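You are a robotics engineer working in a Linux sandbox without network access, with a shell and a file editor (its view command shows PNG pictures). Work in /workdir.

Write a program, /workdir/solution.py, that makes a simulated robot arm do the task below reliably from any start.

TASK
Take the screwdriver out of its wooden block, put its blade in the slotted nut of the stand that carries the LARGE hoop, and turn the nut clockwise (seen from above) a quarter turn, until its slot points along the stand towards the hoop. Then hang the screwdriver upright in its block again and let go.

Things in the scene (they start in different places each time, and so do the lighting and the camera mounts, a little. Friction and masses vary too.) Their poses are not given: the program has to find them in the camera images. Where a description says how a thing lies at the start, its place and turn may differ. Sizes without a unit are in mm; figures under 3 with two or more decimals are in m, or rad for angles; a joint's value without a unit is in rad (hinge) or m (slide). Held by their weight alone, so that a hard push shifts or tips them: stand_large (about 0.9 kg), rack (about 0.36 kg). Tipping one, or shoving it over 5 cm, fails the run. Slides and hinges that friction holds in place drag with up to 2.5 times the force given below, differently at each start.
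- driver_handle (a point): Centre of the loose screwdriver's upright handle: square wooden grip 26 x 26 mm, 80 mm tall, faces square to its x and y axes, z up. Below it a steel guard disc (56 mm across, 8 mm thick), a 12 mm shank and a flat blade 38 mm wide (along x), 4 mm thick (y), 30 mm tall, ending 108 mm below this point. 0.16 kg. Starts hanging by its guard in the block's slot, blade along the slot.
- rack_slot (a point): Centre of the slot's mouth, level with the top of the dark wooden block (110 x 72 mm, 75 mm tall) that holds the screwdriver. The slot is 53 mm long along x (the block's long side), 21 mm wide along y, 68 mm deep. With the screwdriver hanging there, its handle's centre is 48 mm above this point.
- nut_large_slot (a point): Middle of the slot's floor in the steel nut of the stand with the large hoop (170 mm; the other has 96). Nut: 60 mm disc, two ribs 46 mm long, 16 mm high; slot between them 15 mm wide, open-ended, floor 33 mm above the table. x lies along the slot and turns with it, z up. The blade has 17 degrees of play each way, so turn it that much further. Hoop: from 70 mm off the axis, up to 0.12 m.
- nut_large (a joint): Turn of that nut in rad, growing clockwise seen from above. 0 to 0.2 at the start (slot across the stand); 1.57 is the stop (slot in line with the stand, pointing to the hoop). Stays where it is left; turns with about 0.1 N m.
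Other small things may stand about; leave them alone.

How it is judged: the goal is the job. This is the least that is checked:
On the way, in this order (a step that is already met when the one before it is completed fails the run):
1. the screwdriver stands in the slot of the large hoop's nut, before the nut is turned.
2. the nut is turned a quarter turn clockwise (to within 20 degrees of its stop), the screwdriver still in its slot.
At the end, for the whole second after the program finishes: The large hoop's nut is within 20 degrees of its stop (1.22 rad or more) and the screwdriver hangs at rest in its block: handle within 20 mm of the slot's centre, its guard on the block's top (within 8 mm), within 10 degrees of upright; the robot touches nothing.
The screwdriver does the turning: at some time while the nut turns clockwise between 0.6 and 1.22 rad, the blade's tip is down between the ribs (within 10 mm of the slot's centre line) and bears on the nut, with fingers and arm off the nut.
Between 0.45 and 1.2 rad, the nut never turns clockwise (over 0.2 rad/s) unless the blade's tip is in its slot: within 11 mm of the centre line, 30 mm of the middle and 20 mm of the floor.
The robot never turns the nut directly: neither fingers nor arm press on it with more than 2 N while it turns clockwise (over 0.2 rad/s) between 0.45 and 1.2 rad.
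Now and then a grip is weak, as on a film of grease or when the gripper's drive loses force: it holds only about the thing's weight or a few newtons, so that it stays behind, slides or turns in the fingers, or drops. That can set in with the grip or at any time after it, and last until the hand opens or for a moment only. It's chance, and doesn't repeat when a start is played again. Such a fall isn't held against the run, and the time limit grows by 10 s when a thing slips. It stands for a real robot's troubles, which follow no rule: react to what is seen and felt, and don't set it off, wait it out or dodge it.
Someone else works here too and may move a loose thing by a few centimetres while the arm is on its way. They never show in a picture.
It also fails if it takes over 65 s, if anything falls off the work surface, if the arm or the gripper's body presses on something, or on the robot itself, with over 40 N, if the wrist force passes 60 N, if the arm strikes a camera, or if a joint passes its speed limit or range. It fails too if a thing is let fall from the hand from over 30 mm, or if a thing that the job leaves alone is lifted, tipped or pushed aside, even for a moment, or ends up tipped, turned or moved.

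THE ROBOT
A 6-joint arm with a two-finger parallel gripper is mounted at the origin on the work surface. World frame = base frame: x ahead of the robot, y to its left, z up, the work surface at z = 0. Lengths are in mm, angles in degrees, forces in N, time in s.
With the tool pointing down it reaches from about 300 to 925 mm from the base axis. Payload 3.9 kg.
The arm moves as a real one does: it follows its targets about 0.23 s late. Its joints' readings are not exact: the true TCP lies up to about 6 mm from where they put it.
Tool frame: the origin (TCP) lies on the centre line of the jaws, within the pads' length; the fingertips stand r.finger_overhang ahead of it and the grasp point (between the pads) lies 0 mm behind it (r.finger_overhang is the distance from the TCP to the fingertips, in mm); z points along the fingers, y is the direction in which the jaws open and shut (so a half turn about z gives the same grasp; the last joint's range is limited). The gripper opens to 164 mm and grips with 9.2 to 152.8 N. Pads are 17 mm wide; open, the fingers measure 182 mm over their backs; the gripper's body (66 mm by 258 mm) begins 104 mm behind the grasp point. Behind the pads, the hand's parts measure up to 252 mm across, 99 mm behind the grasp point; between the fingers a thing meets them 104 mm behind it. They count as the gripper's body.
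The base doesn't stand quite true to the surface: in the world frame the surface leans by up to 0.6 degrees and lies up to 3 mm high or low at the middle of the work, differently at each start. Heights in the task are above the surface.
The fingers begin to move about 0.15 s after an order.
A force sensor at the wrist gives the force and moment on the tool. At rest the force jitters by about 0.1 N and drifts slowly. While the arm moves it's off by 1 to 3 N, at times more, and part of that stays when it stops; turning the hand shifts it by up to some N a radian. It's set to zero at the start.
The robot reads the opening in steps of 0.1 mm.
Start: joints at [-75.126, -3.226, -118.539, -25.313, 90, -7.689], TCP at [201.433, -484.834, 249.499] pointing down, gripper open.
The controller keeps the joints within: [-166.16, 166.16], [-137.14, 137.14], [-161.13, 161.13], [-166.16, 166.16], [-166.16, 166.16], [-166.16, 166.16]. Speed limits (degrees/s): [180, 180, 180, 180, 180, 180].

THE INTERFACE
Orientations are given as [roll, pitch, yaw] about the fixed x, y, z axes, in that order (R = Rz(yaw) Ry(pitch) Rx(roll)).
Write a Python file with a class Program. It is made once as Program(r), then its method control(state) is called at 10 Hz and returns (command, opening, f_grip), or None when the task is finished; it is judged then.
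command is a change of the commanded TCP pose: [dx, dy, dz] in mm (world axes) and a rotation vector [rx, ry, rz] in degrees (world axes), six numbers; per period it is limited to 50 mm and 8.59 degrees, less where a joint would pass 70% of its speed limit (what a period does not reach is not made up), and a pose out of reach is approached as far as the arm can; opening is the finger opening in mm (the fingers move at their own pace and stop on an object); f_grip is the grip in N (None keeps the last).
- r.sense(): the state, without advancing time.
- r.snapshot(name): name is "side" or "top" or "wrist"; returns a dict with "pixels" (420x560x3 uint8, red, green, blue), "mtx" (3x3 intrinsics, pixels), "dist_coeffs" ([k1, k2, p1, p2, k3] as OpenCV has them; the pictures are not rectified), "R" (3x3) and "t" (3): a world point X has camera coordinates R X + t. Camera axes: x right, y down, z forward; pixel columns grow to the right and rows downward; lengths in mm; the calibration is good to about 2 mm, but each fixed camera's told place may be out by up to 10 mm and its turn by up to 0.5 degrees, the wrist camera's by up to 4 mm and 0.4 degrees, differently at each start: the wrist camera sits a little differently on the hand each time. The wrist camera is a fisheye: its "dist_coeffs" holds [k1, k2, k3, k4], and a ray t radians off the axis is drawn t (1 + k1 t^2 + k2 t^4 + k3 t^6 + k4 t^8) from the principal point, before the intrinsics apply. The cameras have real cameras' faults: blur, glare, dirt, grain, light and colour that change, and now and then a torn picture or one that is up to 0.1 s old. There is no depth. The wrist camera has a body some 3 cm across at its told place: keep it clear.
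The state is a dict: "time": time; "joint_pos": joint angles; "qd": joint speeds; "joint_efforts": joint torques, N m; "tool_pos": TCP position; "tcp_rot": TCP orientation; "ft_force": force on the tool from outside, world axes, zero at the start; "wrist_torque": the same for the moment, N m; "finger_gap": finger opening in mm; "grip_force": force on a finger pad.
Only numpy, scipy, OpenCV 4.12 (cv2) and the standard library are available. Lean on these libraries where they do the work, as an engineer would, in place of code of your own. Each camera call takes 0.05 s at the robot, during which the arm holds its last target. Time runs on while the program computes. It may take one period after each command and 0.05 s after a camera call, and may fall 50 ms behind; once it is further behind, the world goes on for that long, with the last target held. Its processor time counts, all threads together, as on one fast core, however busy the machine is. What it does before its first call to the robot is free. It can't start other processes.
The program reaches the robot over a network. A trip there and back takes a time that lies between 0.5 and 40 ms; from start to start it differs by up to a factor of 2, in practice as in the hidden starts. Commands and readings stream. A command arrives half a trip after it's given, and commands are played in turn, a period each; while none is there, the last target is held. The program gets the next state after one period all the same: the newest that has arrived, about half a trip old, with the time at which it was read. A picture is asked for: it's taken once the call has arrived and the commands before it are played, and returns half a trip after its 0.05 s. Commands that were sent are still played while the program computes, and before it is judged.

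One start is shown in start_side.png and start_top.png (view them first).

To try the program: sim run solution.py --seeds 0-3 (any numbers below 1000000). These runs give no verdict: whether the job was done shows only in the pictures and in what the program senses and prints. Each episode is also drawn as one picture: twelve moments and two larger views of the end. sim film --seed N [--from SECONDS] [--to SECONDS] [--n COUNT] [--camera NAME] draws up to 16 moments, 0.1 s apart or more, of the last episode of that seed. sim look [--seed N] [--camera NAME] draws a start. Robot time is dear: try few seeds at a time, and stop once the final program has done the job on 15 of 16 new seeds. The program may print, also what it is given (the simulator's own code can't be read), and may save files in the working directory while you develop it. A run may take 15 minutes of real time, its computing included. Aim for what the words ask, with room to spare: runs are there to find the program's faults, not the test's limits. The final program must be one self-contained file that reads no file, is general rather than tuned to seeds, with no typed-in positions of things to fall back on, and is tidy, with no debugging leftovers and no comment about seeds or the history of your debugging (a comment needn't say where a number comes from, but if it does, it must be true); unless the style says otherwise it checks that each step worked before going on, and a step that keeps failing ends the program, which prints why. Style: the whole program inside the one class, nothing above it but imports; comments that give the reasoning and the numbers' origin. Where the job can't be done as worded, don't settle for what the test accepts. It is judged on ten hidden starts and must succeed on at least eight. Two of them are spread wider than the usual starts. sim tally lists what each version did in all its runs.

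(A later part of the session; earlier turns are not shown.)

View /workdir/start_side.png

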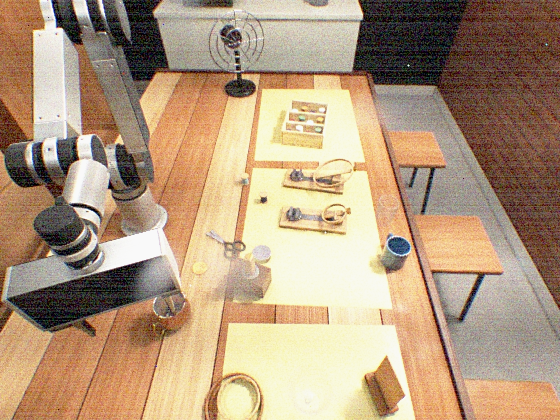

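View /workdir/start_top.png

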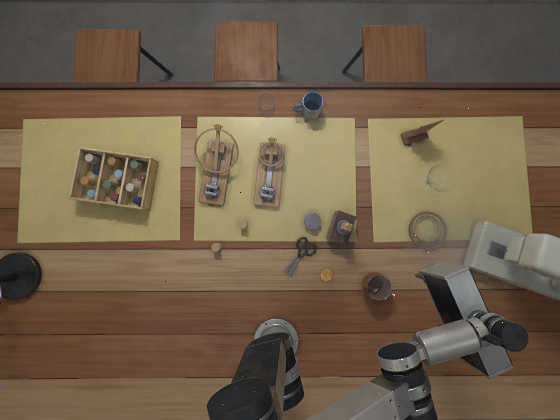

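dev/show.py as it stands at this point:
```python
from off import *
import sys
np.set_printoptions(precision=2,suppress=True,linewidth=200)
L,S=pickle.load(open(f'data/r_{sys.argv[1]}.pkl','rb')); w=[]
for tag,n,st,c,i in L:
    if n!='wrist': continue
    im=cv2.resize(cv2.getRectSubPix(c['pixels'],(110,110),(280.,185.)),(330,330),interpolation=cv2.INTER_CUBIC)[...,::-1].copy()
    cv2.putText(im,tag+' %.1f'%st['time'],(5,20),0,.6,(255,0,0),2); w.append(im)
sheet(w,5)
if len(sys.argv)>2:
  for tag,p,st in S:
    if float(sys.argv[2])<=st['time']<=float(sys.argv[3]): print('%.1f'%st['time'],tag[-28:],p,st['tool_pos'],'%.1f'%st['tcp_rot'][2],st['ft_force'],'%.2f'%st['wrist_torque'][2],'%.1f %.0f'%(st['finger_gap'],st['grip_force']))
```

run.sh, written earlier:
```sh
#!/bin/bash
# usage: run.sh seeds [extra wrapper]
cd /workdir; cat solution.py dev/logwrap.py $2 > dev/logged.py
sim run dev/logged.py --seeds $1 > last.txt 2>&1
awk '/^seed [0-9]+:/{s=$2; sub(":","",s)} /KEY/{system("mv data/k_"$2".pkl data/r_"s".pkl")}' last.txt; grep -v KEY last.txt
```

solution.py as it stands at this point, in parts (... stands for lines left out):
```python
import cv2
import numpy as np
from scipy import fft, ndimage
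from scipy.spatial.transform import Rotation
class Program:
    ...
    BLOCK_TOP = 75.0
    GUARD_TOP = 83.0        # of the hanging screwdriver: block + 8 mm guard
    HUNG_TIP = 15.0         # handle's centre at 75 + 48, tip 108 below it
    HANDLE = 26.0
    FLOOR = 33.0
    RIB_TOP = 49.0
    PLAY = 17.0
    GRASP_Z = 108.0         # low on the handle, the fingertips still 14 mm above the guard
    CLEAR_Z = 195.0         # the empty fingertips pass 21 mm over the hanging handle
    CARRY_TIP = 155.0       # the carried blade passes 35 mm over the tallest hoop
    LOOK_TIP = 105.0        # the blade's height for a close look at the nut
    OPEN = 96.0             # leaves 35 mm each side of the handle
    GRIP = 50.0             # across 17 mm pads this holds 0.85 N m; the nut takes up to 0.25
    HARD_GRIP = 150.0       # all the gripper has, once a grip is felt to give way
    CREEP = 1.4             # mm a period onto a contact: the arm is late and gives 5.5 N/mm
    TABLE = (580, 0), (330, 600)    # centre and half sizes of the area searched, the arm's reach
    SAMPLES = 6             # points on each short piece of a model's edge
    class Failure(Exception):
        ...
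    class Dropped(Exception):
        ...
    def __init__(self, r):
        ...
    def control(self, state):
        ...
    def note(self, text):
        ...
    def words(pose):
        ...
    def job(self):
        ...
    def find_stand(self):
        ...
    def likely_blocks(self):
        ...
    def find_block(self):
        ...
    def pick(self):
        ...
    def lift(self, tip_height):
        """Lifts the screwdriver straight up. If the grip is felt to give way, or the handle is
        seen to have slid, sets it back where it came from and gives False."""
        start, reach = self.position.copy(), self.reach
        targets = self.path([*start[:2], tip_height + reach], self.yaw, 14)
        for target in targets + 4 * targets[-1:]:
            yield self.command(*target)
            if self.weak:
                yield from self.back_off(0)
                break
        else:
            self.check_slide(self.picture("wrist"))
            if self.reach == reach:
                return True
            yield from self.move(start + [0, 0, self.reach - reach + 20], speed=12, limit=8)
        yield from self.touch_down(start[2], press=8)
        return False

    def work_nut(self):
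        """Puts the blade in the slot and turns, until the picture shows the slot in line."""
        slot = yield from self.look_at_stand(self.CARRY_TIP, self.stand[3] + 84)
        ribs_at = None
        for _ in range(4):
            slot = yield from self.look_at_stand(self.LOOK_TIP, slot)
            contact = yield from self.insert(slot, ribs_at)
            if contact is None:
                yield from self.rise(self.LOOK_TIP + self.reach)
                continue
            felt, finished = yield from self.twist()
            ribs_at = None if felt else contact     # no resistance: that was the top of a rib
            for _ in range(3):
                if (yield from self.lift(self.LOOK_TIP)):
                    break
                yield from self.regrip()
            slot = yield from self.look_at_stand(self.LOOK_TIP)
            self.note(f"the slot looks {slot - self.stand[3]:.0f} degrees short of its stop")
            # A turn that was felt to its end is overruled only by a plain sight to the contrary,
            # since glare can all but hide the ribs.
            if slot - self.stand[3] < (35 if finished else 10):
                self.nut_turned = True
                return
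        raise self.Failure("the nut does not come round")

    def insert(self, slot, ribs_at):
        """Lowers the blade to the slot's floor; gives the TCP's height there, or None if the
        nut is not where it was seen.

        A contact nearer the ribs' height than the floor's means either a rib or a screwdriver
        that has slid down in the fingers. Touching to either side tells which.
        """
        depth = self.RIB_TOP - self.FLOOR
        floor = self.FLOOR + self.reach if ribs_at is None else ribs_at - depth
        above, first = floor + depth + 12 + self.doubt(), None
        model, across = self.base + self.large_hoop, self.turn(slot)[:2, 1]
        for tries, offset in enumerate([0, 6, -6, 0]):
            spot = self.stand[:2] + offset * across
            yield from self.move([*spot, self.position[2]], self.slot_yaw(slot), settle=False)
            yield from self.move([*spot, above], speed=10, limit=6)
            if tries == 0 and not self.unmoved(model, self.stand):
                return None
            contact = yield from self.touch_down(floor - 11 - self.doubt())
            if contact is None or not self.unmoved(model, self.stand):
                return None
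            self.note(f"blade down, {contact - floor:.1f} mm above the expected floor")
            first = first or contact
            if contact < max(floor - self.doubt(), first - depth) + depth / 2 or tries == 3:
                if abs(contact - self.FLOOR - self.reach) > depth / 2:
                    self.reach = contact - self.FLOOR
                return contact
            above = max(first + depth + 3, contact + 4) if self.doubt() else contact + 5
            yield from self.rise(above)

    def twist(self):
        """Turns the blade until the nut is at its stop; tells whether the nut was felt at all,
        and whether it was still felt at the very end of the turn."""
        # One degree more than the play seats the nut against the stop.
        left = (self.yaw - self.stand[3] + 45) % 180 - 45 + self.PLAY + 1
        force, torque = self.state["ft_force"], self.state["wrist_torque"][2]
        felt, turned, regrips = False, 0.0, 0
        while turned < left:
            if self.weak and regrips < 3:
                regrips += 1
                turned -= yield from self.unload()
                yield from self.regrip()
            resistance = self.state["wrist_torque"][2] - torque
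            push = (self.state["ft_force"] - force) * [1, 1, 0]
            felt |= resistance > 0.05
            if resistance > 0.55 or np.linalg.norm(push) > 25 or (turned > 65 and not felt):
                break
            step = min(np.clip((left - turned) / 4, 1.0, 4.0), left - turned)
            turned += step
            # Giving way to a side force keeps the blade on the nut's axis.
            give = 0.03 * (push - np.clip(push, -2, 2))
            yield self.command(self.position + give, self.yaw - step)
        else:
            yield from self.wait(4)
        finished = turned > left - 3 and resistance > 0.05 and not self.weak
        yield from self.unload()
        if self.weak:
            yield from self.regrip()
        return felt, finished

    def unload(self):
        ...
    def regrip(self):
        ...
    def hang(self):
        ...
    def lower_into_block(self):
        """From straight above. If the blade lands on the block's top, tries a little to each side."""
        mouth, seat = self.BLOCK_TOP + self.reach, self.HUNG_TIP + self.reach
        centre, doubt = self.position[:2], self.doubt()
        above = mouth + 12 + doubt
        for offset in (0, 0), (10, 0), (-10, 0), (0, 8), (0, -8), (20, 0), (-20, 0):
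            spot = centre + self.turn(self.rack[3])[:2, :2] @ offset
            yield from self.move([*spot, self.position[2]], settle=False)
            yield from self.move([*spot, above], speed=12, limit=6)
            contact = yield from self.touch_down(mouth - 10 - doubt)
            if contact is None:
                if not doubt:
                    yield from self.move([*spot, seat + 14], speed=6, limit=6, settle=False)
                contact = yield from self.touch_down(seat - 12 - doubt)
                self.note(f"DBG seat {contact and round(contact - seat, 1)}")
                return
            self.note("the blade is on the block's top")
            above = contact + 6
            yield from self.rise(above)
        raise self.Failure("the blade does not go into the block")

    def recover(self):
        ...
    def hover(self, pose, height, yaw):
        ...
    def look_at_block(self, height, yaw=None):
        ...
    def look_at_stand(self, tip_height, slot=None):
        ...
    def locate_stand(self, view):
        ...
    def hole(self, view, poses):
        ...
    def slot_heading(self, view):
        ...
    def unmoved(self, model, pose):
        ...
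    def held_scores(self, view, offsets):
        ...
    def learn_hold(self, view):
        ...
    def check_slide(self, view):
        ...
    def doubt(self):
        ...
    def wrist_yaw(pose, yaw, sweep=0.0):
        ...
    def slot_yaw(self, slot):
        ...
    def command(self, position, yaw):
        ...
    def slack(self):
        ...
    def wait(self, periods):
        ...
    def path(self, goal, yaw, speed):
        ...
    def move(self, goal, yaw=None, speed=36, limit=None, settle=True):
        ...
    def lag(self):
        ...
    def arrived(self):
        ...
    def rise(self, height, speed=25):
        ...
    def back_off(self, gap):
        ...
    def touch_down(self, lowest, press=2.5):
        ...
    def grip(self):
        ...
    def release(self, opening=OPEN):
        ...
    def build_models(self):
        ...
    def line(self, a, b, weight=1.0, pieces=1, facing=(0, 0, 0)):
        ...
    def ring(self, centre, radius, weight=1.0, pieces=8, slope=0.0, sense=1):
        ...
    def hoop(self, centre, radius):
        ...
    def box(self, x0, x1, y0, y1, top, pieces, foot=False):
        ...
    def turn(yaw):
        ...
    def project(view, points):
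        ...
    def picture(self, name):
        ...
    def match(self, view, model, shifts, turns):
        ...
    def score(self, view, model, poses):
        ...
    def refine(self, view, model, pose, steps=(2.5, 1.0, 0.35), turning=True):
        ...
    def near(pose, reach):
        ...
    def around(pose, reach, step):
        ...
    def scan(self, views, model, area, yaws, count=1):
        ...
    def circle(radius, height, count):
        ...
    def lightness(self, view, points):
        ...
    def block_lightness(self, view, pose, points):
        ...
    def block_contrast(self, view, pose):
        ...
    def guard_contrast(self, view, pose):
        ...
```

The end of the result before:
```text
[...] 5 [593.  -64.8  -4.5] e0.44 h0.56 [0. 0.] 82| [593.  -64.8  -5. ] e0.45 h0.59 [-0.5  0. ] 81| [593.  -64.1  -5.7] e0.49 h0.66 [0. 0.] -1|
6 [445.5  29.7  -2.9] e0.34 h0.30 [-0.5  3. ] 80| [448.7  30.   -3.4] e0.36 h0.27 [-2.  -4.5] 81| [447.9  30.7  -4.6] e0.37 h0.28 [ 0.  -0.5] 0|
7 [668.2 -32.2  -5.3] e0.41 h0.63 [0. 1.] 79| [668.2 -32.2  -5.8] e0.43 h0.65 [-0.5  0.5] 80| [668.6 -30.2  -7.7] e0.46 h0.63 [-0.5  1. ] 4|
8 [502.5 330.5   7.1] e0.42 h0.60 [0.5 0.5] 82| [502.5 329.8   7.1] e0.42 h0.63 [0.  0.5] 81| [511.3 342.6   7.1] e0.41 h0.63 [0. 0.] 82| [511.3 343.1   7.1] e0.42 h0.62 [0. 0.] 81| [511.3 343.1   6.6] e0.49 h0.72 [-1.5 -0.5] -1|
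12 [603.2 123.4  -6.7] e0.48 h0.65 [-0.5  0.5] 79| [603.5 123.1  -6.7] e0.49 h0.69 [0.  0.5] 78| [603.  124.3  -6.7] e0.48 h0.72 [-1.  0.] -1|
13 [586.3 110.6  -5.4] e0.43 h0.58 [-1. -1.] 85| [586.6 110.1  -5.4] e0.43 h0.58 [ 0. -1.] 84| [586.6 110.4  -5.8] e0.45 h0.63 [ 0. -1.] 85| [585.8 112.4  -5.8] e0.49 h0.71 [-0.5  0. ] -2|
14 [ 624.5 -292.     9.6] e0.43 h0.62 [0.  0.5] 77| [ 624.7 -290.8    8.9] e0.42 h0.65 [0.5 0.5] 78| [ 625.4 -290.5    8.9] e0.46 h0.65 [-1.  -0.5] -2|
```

```bash
cd /workdir; python3 - <<'E'
s=open('solution.py').read()
def rep(a,b):
    global s
    assert s.count(a)==1,a
    s=s.replace(a,b)
rep('''            felt, finished = yield from self.twist()
            ribs_at = None if felt else contact     # no resistance: that was the top of a rib
            for _ in range(3):
                if (yield from self.lift(self.LOOK_TIP)):
''','''            missed, finished = yield from self.twist()
            ribs_at = contact if missed else None
            # A short lift first: a screwdriver that stays behind is then still between the fingers.
            for _ in range(3):
                if (yield from self.lift(self.FLOOR + 42)):
''')
rep('''tells whether the nut was felt at all,
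        and whether it was still felt at the very end of the turn."""''','''tells whether it missed, turning freely
        on top of the ribs, and whether it finished, feeling the nut to the very end."""''')
rep("return felt, finished","return turned > 45 and not felt, finished")
rep("max(floor - self.doubt(), first - depth)","max(floor, first - depth)")
rep('''            yield from self.move(start + [0, 0, self.reach - reach + 20], speed=12, limit=8)
''','''            safe = min(start[2] + self.reach - reach + self.doubt(), self.position[2])
            yield from self.move([*start[:2], safe], speed=12, limit=8)
''')
rep('''                self.note(f"DBG seat {contact and round(contact - seat, 1)}")
                return
            self.note("the blade is on the block's top")
            above = contact + 6
''','''                self.note(f"DBG seat {contact and round(contact - seat, 1)}")
                if contact is None or contact < seat + 24 + doubt:      # the shank would catch at 30
                    return
            self.note("the screwdriver catches on the block's top")
            above = max(contact, mouth + doubt) + 6
''')
open('solution.py','w').write(s)
E
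cat > dev/w_stage.py <<'E'

_B2=Program
class Program(_B2):
    """Staged troubles; MODE is set by the caller."""
    fake=False; used=False; nocheck=False
    def control(s,st):
        tag=s._st[-1][0] if s._st else ''
        st=dict(st)
        if not s.used:
            if MODE=='twist' and tag.endswith('twist') and st['wrist_torque'][2]>.08: s.fake=s.used=True
            if MODE=='nutlift' and tag=='work_nut/lift' and st['tool_pos'][2]>135: s.fake=s.used=True
            if MODE=='behind' and tag=='pick/lift': s.used=True; s.t0=st['time']
            if MODE=='nutbehind' and tag=='work_nut/lift': s.used=s.loose=True
        if s.opening>30: s.fake=s.loose=False
        if s.fake: st['grip_force']=10
        if getattr(s,'loose',False): st['grip_force']=50; st['finger_gap']=25.8
        if MODE=='behind' and s.used and st['time']<s.t0+1.3: st['grip_force']=50; st['finger_gap']=25.8
        o=super().control(st)
        if o and MODE=='behind' and s.used and st['time']<s.t0+1.2: o=(o[0],27,o[2])
        if o and getattr(s,'loose',False) and s.opening<30: o=(o[0],26.6,o[2])
        return o
    def pick(s):
        if MODE.startswith('slide') and not s.used:
            s.used=True; d=int(MODE[5:7]); yaw=s.wrist_yaw(s.rack,s.rack[3])
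            yield from s.move([*s.driver[:2],195],yaw,settle=False); yield from s.move([*s.driver[:2],108],speed=12)
            yield from s.grip(); s.learn_hold(s.picture('wrist')); s.reach=s.full_reach=s.state['tool_pos'][2]-15
            yield from s.release(40); yield from s.move([*s.driver[:2],108+d],speed=12); yield from s.grip(); yield from s.rise(248,14)
        else: yield from super().pick()
E
st(){ (echo "MODE='$2'"; cat dev/w_stage.py) > dev/w_tmp.py; echo "=== $2"; dev/run.sh $1 dev/w_tmp.py | grep -v -e 'DBG \[' -e merit -e 'DBG block' -e 'DBG lens' -e unmoved -e 'DBG slide 0' ; }; st 20 twist; st 21 nutbehind; st 22 slide35; st 23 slide14; st 24 behind
```

```text
=== twist
seed 20: ran (41.93 s, 1.32 s of it while the program computed)
  peaks (forces smoothed over 0.04 s; joint_speed as a share of its limit): {'wrist_N': 15.94, 'joint_speed': 0.44}; upsets: ['stand_large was moved 26 mm at 12.7 s']
  printed:
      0.0 s  large stand at (445, 162) mm, turned 0 degrees
      5.9 s  block at (627, -353) mm, turned -10 degrees
     14.3 s  DBG stand [425.3 186.8   0.    2.1] slot 85
     15.3 s  DBG stand [425.6 186.5   0.    2.6] slot 85
     20.3 s  blade down, -5.3 mm above the expected floor
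     22.2 s  the grip gave way, taking hold again in the nut's slot
     29.1 s  DBG stand [426.4 186.5   0.    1. ] slot 3
     29.1 s  the slot looks 3 degrees short of its stop
     38.6 s  DBG seat 5.9
     40.4 s  done: the nut is turned and the screwdriver hangs in its block
seed 20 drawn, picture: /workdir/pics/film_32_20.png
1 run
grip 20 [(48, 8.8), (12, 21.2), (48, 22.3)] max tq 0.16
=== nutbehind
seed 21: ran (42.54 s, 0.94 s of it while the program computed)
  peaks (forces smoothed over 0.04 s; joint_speed as a share of its limit): {'wrist_N': 16.4, 'joint_speed': 0.46}
  printed:
      0.0 s  large stand at (490, 56) mm, turned -10 degrees
      5.6 s  block at (616, -304) mm, turned 8 degrees
     12.5 s  DBG slide 4 0.62 0.62
     12.5 s  DBG stand [481.   50.    0.   -9.2] slot 86
     13.6 s  DBG stand [481.8  49.7   0.   -9.2] slot 87
     18.3 s  blade down, -1.1 mm above the expected floor
     23.7 s  DBG slide 24 0.49 0.36
     24.8 s  DBG slide 60 0.35 0.31
     24.8 s  DBG stand [483.8  50.3   0.   -9.7] slot 29
     24.8 s  the slot looks 29 degrees short of its stop
     27.5 s  DBG slide 4 0.24 0.23
     34.5 s  DBG seat None
     38.2 s  the screwdriver is neither held nor where it should be
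    Stopped at 41.0 s: the screwdriver has fallen
seed 21 drawn, picture: /workdir/pics/film_33_21.png
1 run
grip 21 [(48, 8.5)] max tq 0.15
=== slide35
seed 22: ran (40.98 s, 0.69 s of it while the program computed)
  peaks (forces smoothed over 0.04 s; joint_speed as a share of its limit): {'wrist_N': 14.33, 'joint_speed': 0.44}
  printed:
      0.0 s  large stand at (416, 47) mm, turned 3 degrees
      5.6 s  block at (636, -218) mm, turned -20 degrees
     13.3 s  DBG slide 32 0.60 0.42
     13.3 s  the handle has slid about 32 mm
     13.3 s  DBG stand [422.2  52.6   0.    3.9] slot 86
     14.2 s  DBG slide 32 0.58 0.41
     14.2 s  DBG stand [422.7  52.3   0.    3.9] slot 87
     19.6 s  blade down, 2.0 mm above the expected floor
     20.4 s  the grip gave way, taking hold again in the nut's slot
     27.6 s  DBG slide 4 0.52 0.51
     28.6 s  DBG stand [421.9  53.1   0.    3.9] slot -1
     28.6 s  the slot looks -1 degrees short of its stop
     31.2 s  DBG slide 8 0.60 0.59
     37.6 s  DBG seat 1.6
     39.5 s  done: the nut is turned and the screwdriver hangs in its block
seed 22 drawn, picture: /workdir/pics/film_34_22.png
1 run
grip 22 [(48, 8.3), (150, 13.6), (48, 20.6)] max tq 0.17
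=== slide14
seed 23: ran (43.49 s, 2.1 s of it while the program computed)
  peaks (forces smoothed over 0.04 s; joint_speed as a share of its limit): {'wrist_N': 21.89, 'joint_speed': 0.45}; upsets: ['stand_large was moved 27 mm at 13.3 s']
  printed:
      0.0 s  large stand at (536, 244) mm, turned -9 degrees
      7.0 s  block at (635, -25) mm, turned -7 degrees
     14.1 s  DBG slide 12 0.50 0.49
     15.1 s  DBG slide 12 0.50 0.49
     15.1 s  DBG stand [555.3 268.8   0.   -8.6] slot 80
     16.1 s  DBG slide 8 0.52 0.52
     16.1 s  DBG stand [555.1 269.3   0.   -9. ] slot 82
     19.8 s  blade down, 11.8 mm above the expected floor
     21.6 s  blade down, 11.7 mm above the expected floor
     23.6 s  blade down, 11.7 mm above the expected floor
     25.4 s  blade down, 11.9 mm above the expected floor
     30.5 s  DBG slide 12 0.57 0.54
     31.6 s  DBG slide 12 0.63 0.61
     31.6 s  DBG stand [556.6 269.6   0.  -10.2] slot 1
     31.6 s  the slot looks 1 degrees short of its stop
     33.9 s  DBG slide 20 0.61 0.55
     40.2 s  DBG seat 1.9
     42.0 s  done: the nut is turned and the screwdriver hangs in its block
seed 23 drawn, picture: /workdir/pics/film_35_23.png
1 run
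grip 23 [(48, 9.6)] max tq 0.20
=== behind
seed 24: ran (55.59 s, 0.82 s of it while the program computed)
  peaks (forces smoothed over 0.04 s; joint_speed as a share of its limit): {'wrist_N': 17.58, 'joint_speed': 0.49}; upsets: ['stand_large was moved 35 mm at 5.3 s']
  printed:
      0.0 s  large stand at (395, 339) mm, turned -0 degrees
      5.8 s  block at (497, 123) mm, turned -4 degrees
     10.6 s  DBG slide 16 0.55 0.54
     12.6 s  DBG slide 16 0.28 0.27
     13.5 s  DBG slide 16 0.26 0.25
     13.5 s  DBG stand [370.  318.3   0.   -0.4] slot 81
     14.5 s  DBG stand [370.7 317.8   0.    1.5] slot 27
     18.2 s  blade down, 16.6 mm above the expected floor
     20.1 s  blade down, 16.5 mm above the expected floor
     22.1 s  blade down, 16.5 mm above the expected floor
     24.0 s  blade down, 16.5 mm above the expected floor
     28.9 s  DBG stand [ 3.710e+02  3.188e+02  0.000e+00 -2.000e-01] slot 82
     28.9 s  the slot looks 82 degrees short of its stop
     30.8 s  DBG slide 20 0.29 0.28
     30.8 s  DBG stand [ 3.705e+02  3.183e+02  0.000e+00 -2.000e-01] slot 94
     37.4 s  DBG slide 12 0.26 0.26
     37.4 s  DBG stand [370.3 317.3   0.    0.5] slot 105
     43.9 s  DBG slide 8 0.36 0.36
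     43.9 s  DBG stand [369.3 317.1   0.    0. ] slot 34
     49.1 s  blade down, 0.1 mm above the expected floor
     54.0 s  DBG stand [369.3 318.6   0.    0.5] slot 77
     54.0 s  the slot looks 77 degrees short of its stop
    Stopped at 54.0 s: the nut does not come round
seed 24 drawn, picture: /workdir/pics/film_36_24.png
1 run
grip 24 [(48, 8.7)] max tq 0.04
```

```bash
cd /workdir; python3 dev/show.py 24 8.5 13 | cut -c1-150; cp m.png m2.png; python3 dev/show.py 21 21.8 25| cut -c1-150;  sim film --seed 21 --from 22 --to 25.3 --n 12 --camera side
```

View /workdir/m2.png

View /workdir/m.png

```text
8.6 pick/pick/grip/wait [497.   122.85 108.    -3.52] [497.12 122.45 108.5 ] -3.5 [-0.2  -0.3  -0.02] 0.02 36.7 0
8.7 pick/pick/grip/wait [497.   122.85 108.    -3.52] [497.27 122.5  108.61] -3.5 [-1.11 -0.27  4.04] 0.04 25.8 49
8.8 pick/pick/grip/wait [497.   122.85 108.    -3.52] [497.26 122.53 108.63] -3.5 [-0.46 -0.22  2.51] 0.02 25.8 49
8.9 pick/pick/lift [497.   122.85 114.39  -3.52] [497.29 122.52 108.63] -3.5 [-0.43 -0.22  2.51] 0.02 25.8 49
9.1 pick/pick/lift [497.   122.85 127.18  -3.52] [497.28 122.51 108.63] -3.5 [ 0.43 -0.08  3.29] 0.00 25.8 49
9.2 pick/pick/lift [497.   122.85 139.96  -3.52] [495.67 122.34 109.04] -3.5 [-0.09 -0.04 -3.9 ] 0.01 25.8 49
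9.3 pick/pick/lift [497.   122.85 152.75  -3.52] [495.55 122.35 115.03] -3.5 [ 0.3   0.18 -3.2 ] 0.01 25.8 49
9.4 pick/pick/lift [497.   122.85 165.53  -3.52] [496.26 122.39 125.19] -3.5 [-0.32 -0.22 -1.41] 0.00 25.8 49
9.5 pick/pick/lift [497.   122.85 178.31  -3.52] [496.5  122.42 136.69] -3.5 [-0.12 -0.13 -1.71] 0.00 25.8 49
9.6 pick/pick/lift [497.   122.85 191.1   -3.52] [496.62 122.45 148.92] -3.5 [ 0.27 -0.59 -1.55] -0.00 25.8 49
9.7 pick/pick/lift [497.   122.85 203.88  -3.52] [496.68 122.44 161.44] -3.5 [-0.69 -0.24 -1.58] 0.00 25.8 49
9.8 pick/pick/lift [497.   122.85 216.67  -3.52] [496.73 122.45 174.13] -3.5 [-0.2  -0.59 -2.48] 0.02 25.8 49
9.9 pick/pick/lift [497.   122.85 229.45  -3.52] [496.76 122.47 186.89] -3.5 [-0.26  0.21 -2.32] 0.01 25.8 49
10.0 pick/pick/lift [497.   122.85 242.24  -3.52] [496.76 122.46 199.63] -3.5 [ 0.15  0.61 -2.31] 0.01 25.8 49
10.1 pick/pick/lift [497.   122.85 248.63  -3.52] [496.77 122.49 212.38] -3.5 [-0.25  0.75 -2.5 ] 0.00 25.8 49
10.2 pick/pick/lift [497.   122.85 248.63  -3.52] [496.82 122.45 225.12] -3.5 [-1.    0.3  -0.34] 0.02 25.8 49
10.3 pick/pick/lift [497.   122.85 248.63  -3.52] [496.89 122.44 236.06] -3.5 [-0.7  -0.13 -0.47] 0.01 25.8 49
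10.4 pick/pick/lift [497.   122.85 248.63  -3.52] [496.92 122.47 242.96] -3.5 [-0.39 -0.16 -1.62] 0.00 25.8 49
10.5 pick/pick/lift [497.   122.85 248.63  -3.52] [496.87 122.45 246.21] -3.5 [-0.17 -0.74 -1.75] 0.02 25.8 49
10.6 nut/look_at_stand/hover/move [494.36 128.15 248.63  -0.87] [496.84 122.47 247.62] -3.5 [-0.21 -0.23 -1.63] 0.00 25.8 49
10.9 nut/look_at_stand/hover/move [488.9  138.61 248.63   4.42] [496.97 122.43 248.82] -3.5 [ 0.24 -0.13 -1.89] 0.00 25.8 49
11.0 nut/look_at_stand/hover/move [480.31 153.96 248.63  12.36] [496.58 123.67 249.3 ] -2.7 [ 0.39 -0.58 -1.91] -0.01 25.8 49
11.1 nut/look_at_stand/hover/move [471.24 168.89 248.63  20.29] [494.66 128.94 250.18] -0.0 [-0.17 -1.55 -0.82] -0.00 25.8 49
11.2 nut/look_at_stand/hover/move [461.72 183.38 248.63  28.23] [489.7  138.38 250.2 ] 4.8 [-0.15 -0.52 -1.6 ] 0.01 25.8 49
11.3 nut/look_at_stand/hover/move [451.76 197.43 248.63  36.17] [482.72 150.96 250.24] 11.2 [-0.12 -1.33 -2.29] 0.01 25.8 49
11.4 nut/look_at_stand/hover/move [441.39 211.01 248.63  44.11] [474.45 164.82 250.25] 18.5 [-0.24  0.83 -3.56] 0.01 25.8 49
11.5 nut/look_at_stand/hover/move [430.61 224.12 248.63  52.05] [465.37 179.01 250.27] 26.2 [ 0.41 -0.96 -0.91] 0.03 25.8 49
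11.6 nut/look_at_stand/hover/move [419.46 236.73 248.63  59.99] [455.65 193.02 250.25] 34.0 [-0.85 -0.23 -1.77] 0.01 25.8 49
11.7 nut/look_at_stand/hover/move [407.95 248.86 248.63  67.92] [445.46 206.69 250.29] 41.9 [ 0.1  -0.25 -0.98] 0.01 25.8 49
11.8 nut/look_at_stand/hover/move [396.11 260.48 248.63  75.86] [434.8  219.94 250.28] 49.8 [ 1.27 -1.44 -1.88] 0.02 25.8 49
11.9 nut/look_at_stand/hover/move [388.04 267.93 248.63  81.15] [423.79 232.69 250.27] 57.7 [ 1.1  -0.09 -1.98] 0.02 25.8 49
12.0 nut/look_at_stand/hover/move [383.95 271.58 248.63  83.8 ] [412.42 244.93 250.29] 65.6 [-0.45 -0.46 -2.98] 0.03 25.8 49
12.1 nut/look_at_stand/hover/move [383.95 271.58 248.63  83.8 ] [401.94 255.49 250.28] 72.7 [-0.65  0.83 -2.67] 0.02 25.8 49
12.2 nut/look_at_stand/hover/move [383.95 271.58 248.63  83.8 ] [393.87 263.2  250.27] 78.0 [-1.1   1.07 -1.16] 0.03 25.8 49
12.3 nut/look_at_stand/hover/move [383.95 271.58 248.63  83.8 ] [389.04 267.66 250.3 ] 81.1 [-0.18  1.02 -1.46] 0.02 25.8 49
12.4 nut/look_at_stand/hover/move [383.95 271.58 248.63  83.8 ] [386.62 269.63 250.06] 82.6 [-0.3   0.17 -1.95] 0.02 25.8 49
12.5 nut/look_at_stand/hover/move [383.95 271.58 248.63  83.8 ] [385.33 270.43 249.66] 83.3 [ 0.59  0.02 -2.31] 0.02 25.8 49
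12.6 nut/look_at_stand/hover/move [377.6  266.38 248.63  83.8 ] [384.71 270.82 249.42] 83.6 [ 0.37 -0.14 -1.77] 0.02 25.8 49
12.9 nut/look_at_stand/hover/move [364.85 256.03 248.63  83.8 ] [384.09 271.01 249.18] 83.8 [ 1.03  0.01 -2.06] 0.01 25.8 49
13.0 nut/look_at_stand/hover/move [358.45 250.88 248.63  83.8 ] [381.76 269.6  249.14] 83.8 [ 1.2   1.04 -2.5 ] 0.02 25.8 49
21.9 work_nut/twist/wait [481.8   49.7  126.02 -27.2 ] [481.64  49.32 126.26] -26.9 [-1.01  0.5  -2.21] 0.13 25.7 50
22.0 work_nut/twist/wait [481.8   49.7  126.02 -27.2 ] [481.75  49.31 126.36] -27.1 [-0.81  0.11 -2.12] 0.13 25.7 50
22.1 work_nut/twist/unload/move [481.8   49.7  126.02 -23.94] [481.81  49.31 126.41] -27.2 [-0.7   0.43 -2.17] 0.12 25.7 50
22.2 work_nut/twist/unload/move [481.8   49.7  126.02 -17.41] [481.83  49.34 126.44] -27.2 [-0.87  0.27 -2.27] 0.09 25.7 50
22.3 work_nut/twist/unload/move [481.8   49.7  126.02 -14.15] [482.06  49.31 126.61] -26.1 [-0.08 -0.21 -1.85] -0.01 25.7 50
22.4 work_nut/twist/unload/move [481.8   49.7  126.02 -14.15] [482.19  49.31 126.74] -23.0 [-0.16  0.22 -1.97] 0.00 25.7 50
22.5 work_nut/twist/unload/move [481.8   49.7  126.02 -14.15] [482.22  49.27 126.78] -19.2 [ 0.81 -0.22 -1.74] -0.01 25.7 50
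22.6 work_nut/twist/unload/move [481.8   49.7  126.02 -14.15] [482.18  49.29 126.74] -16.6 [ 0.08  0.16 -1.3 ] 0.00 25.7 50
22.7 work_nut/twist/unload/move [481.8   49.7  126.02 -14.15] [482.2   49.29 126.76] -15.2 [ 0.01 -0.01 -1.24] 0.02 25.7 50
22.8 work_nut/lift [481.8   49.7  131.33 -14.15] [482.22  49.29 126.77] -14.6 [-0.2   0.31 -1.16] 0.00 25.7 50
22.9 work_nut/lift [481.8   49.7  141.94 -14.15] [482.22  49.28 126.82] -14.3 [ 0.01  0.33 -1.59] -0.01 25.8 50
23.0 work_nut/lift [481.8   49.7  152.55 -14.15] [482.06  49.34 128.37] -14.2 [-0.15  0.17 -2.26] -0.01 25.8 50
23.1 work_nut/lift [481.8   49.7  163.16 -14.15] [481.96  49.27 133.37] -14.2 [-0.36  0.34 -0.75] -0.00 25.8 50
23.2 work_nut/lift [481.8   49.7  168.46 -14.15] [482.43  49.28 141.77] -14.2 [-0.34 -0.1   0.67] 0.01 25.8 50
23.3 work_nut/lift [481.8   49.7  168.46 -14.15] [482.6   49.25 151.29] -14.2 [-0.54  0.78  0.67] -0.01 25.8 50
23.4 work_nut/lift [481.8   49.7  168.46 -14.15] [482.77  49.25 159.93] -14.2 [0.22 0.24 0.57] -0.00 25.8 50
23.5 work_nut/lift [481.8   49.7  168.46 -14.15] [482.57  49.28 165.16] -14.2 [0.67 0.15 0.95] -0.01 25.8 50
23.6 work_nut/lift [481.8   49.7  168.46 -14.15] [482.19  49.28 167.32] -14.2 [-0.14  0.3   0.71] -0.01 25.8 50
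23.7 nut/look_at_stand/hover/move [474.58  52.38 171.8  -14.15] [481.97  49.32 168.18] -14.1 [-0.14  0.14  0.14] -0.00 25.8 50
23.9 nut/look_at_stand/hover/move [460.09  57.44 178.46 -14.15] [481.76  49.31 168.84] -14.1 [ 0.25 -0.29 -0.79] 0.02 25.8 50
24.1 nut/look_at_stand/hover/move [438.28  64.27 188.46 -14.15] [480.35  50.06 170.87] -14.1 [ 1.38 -0.5  -0.17] 0.00 25.8 50
24.1 nut/look_at_stand/hover/move [423.7   68.32 195.13 -14.15] [472.93  52.7  174.08] -14.1 [ 1.1  -0.27 -0.67] -0.00 25.8 50
24.2 nut/look_at_stand/hover/move [416.4   70.2  198.46 -14.15] [459.8   57.18 180.35] -14.1 [ 0.65  0.25 -0.25] -0.00 25.8 50
24.4 nut/look_at_stand/hover/move [416.4   70.2  198.46 -14.15] [444.57  62.08 187.85] -14.1 [-1.04  1.16  0.55] 0.00 25.8 50
24.4 nut/look_at_stand/hover/move [416.4   70.2  198.46 -14.15] [431.69  65.93 193.86] -14.1 [-0.9   0.06  0.72] -0.01 25.8 50
24.6 nut/look_at_stand/hover/move [416.4   70.2  198.46 -14.15] [423.73  68.12 197.23] -14.1 [-0.94  0.55  0.81] 0.00 25.8 50
24.6 nut/look_at_stand/hover/move [416.4   70.2  198.46 -14.15] [419.76  69.1  198.44] -14.1 [-0.46  0.11  0.36] 0.01 25.8 50
24.8 hang/rise/move [416.4   70.2  208.46 -14.15] [417.93  69.49 198.74] -14.1 [-0.47 -0.07 -0.29] -0.01 25.8 50
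picture: /workdir/pics/part_0_21.png
```

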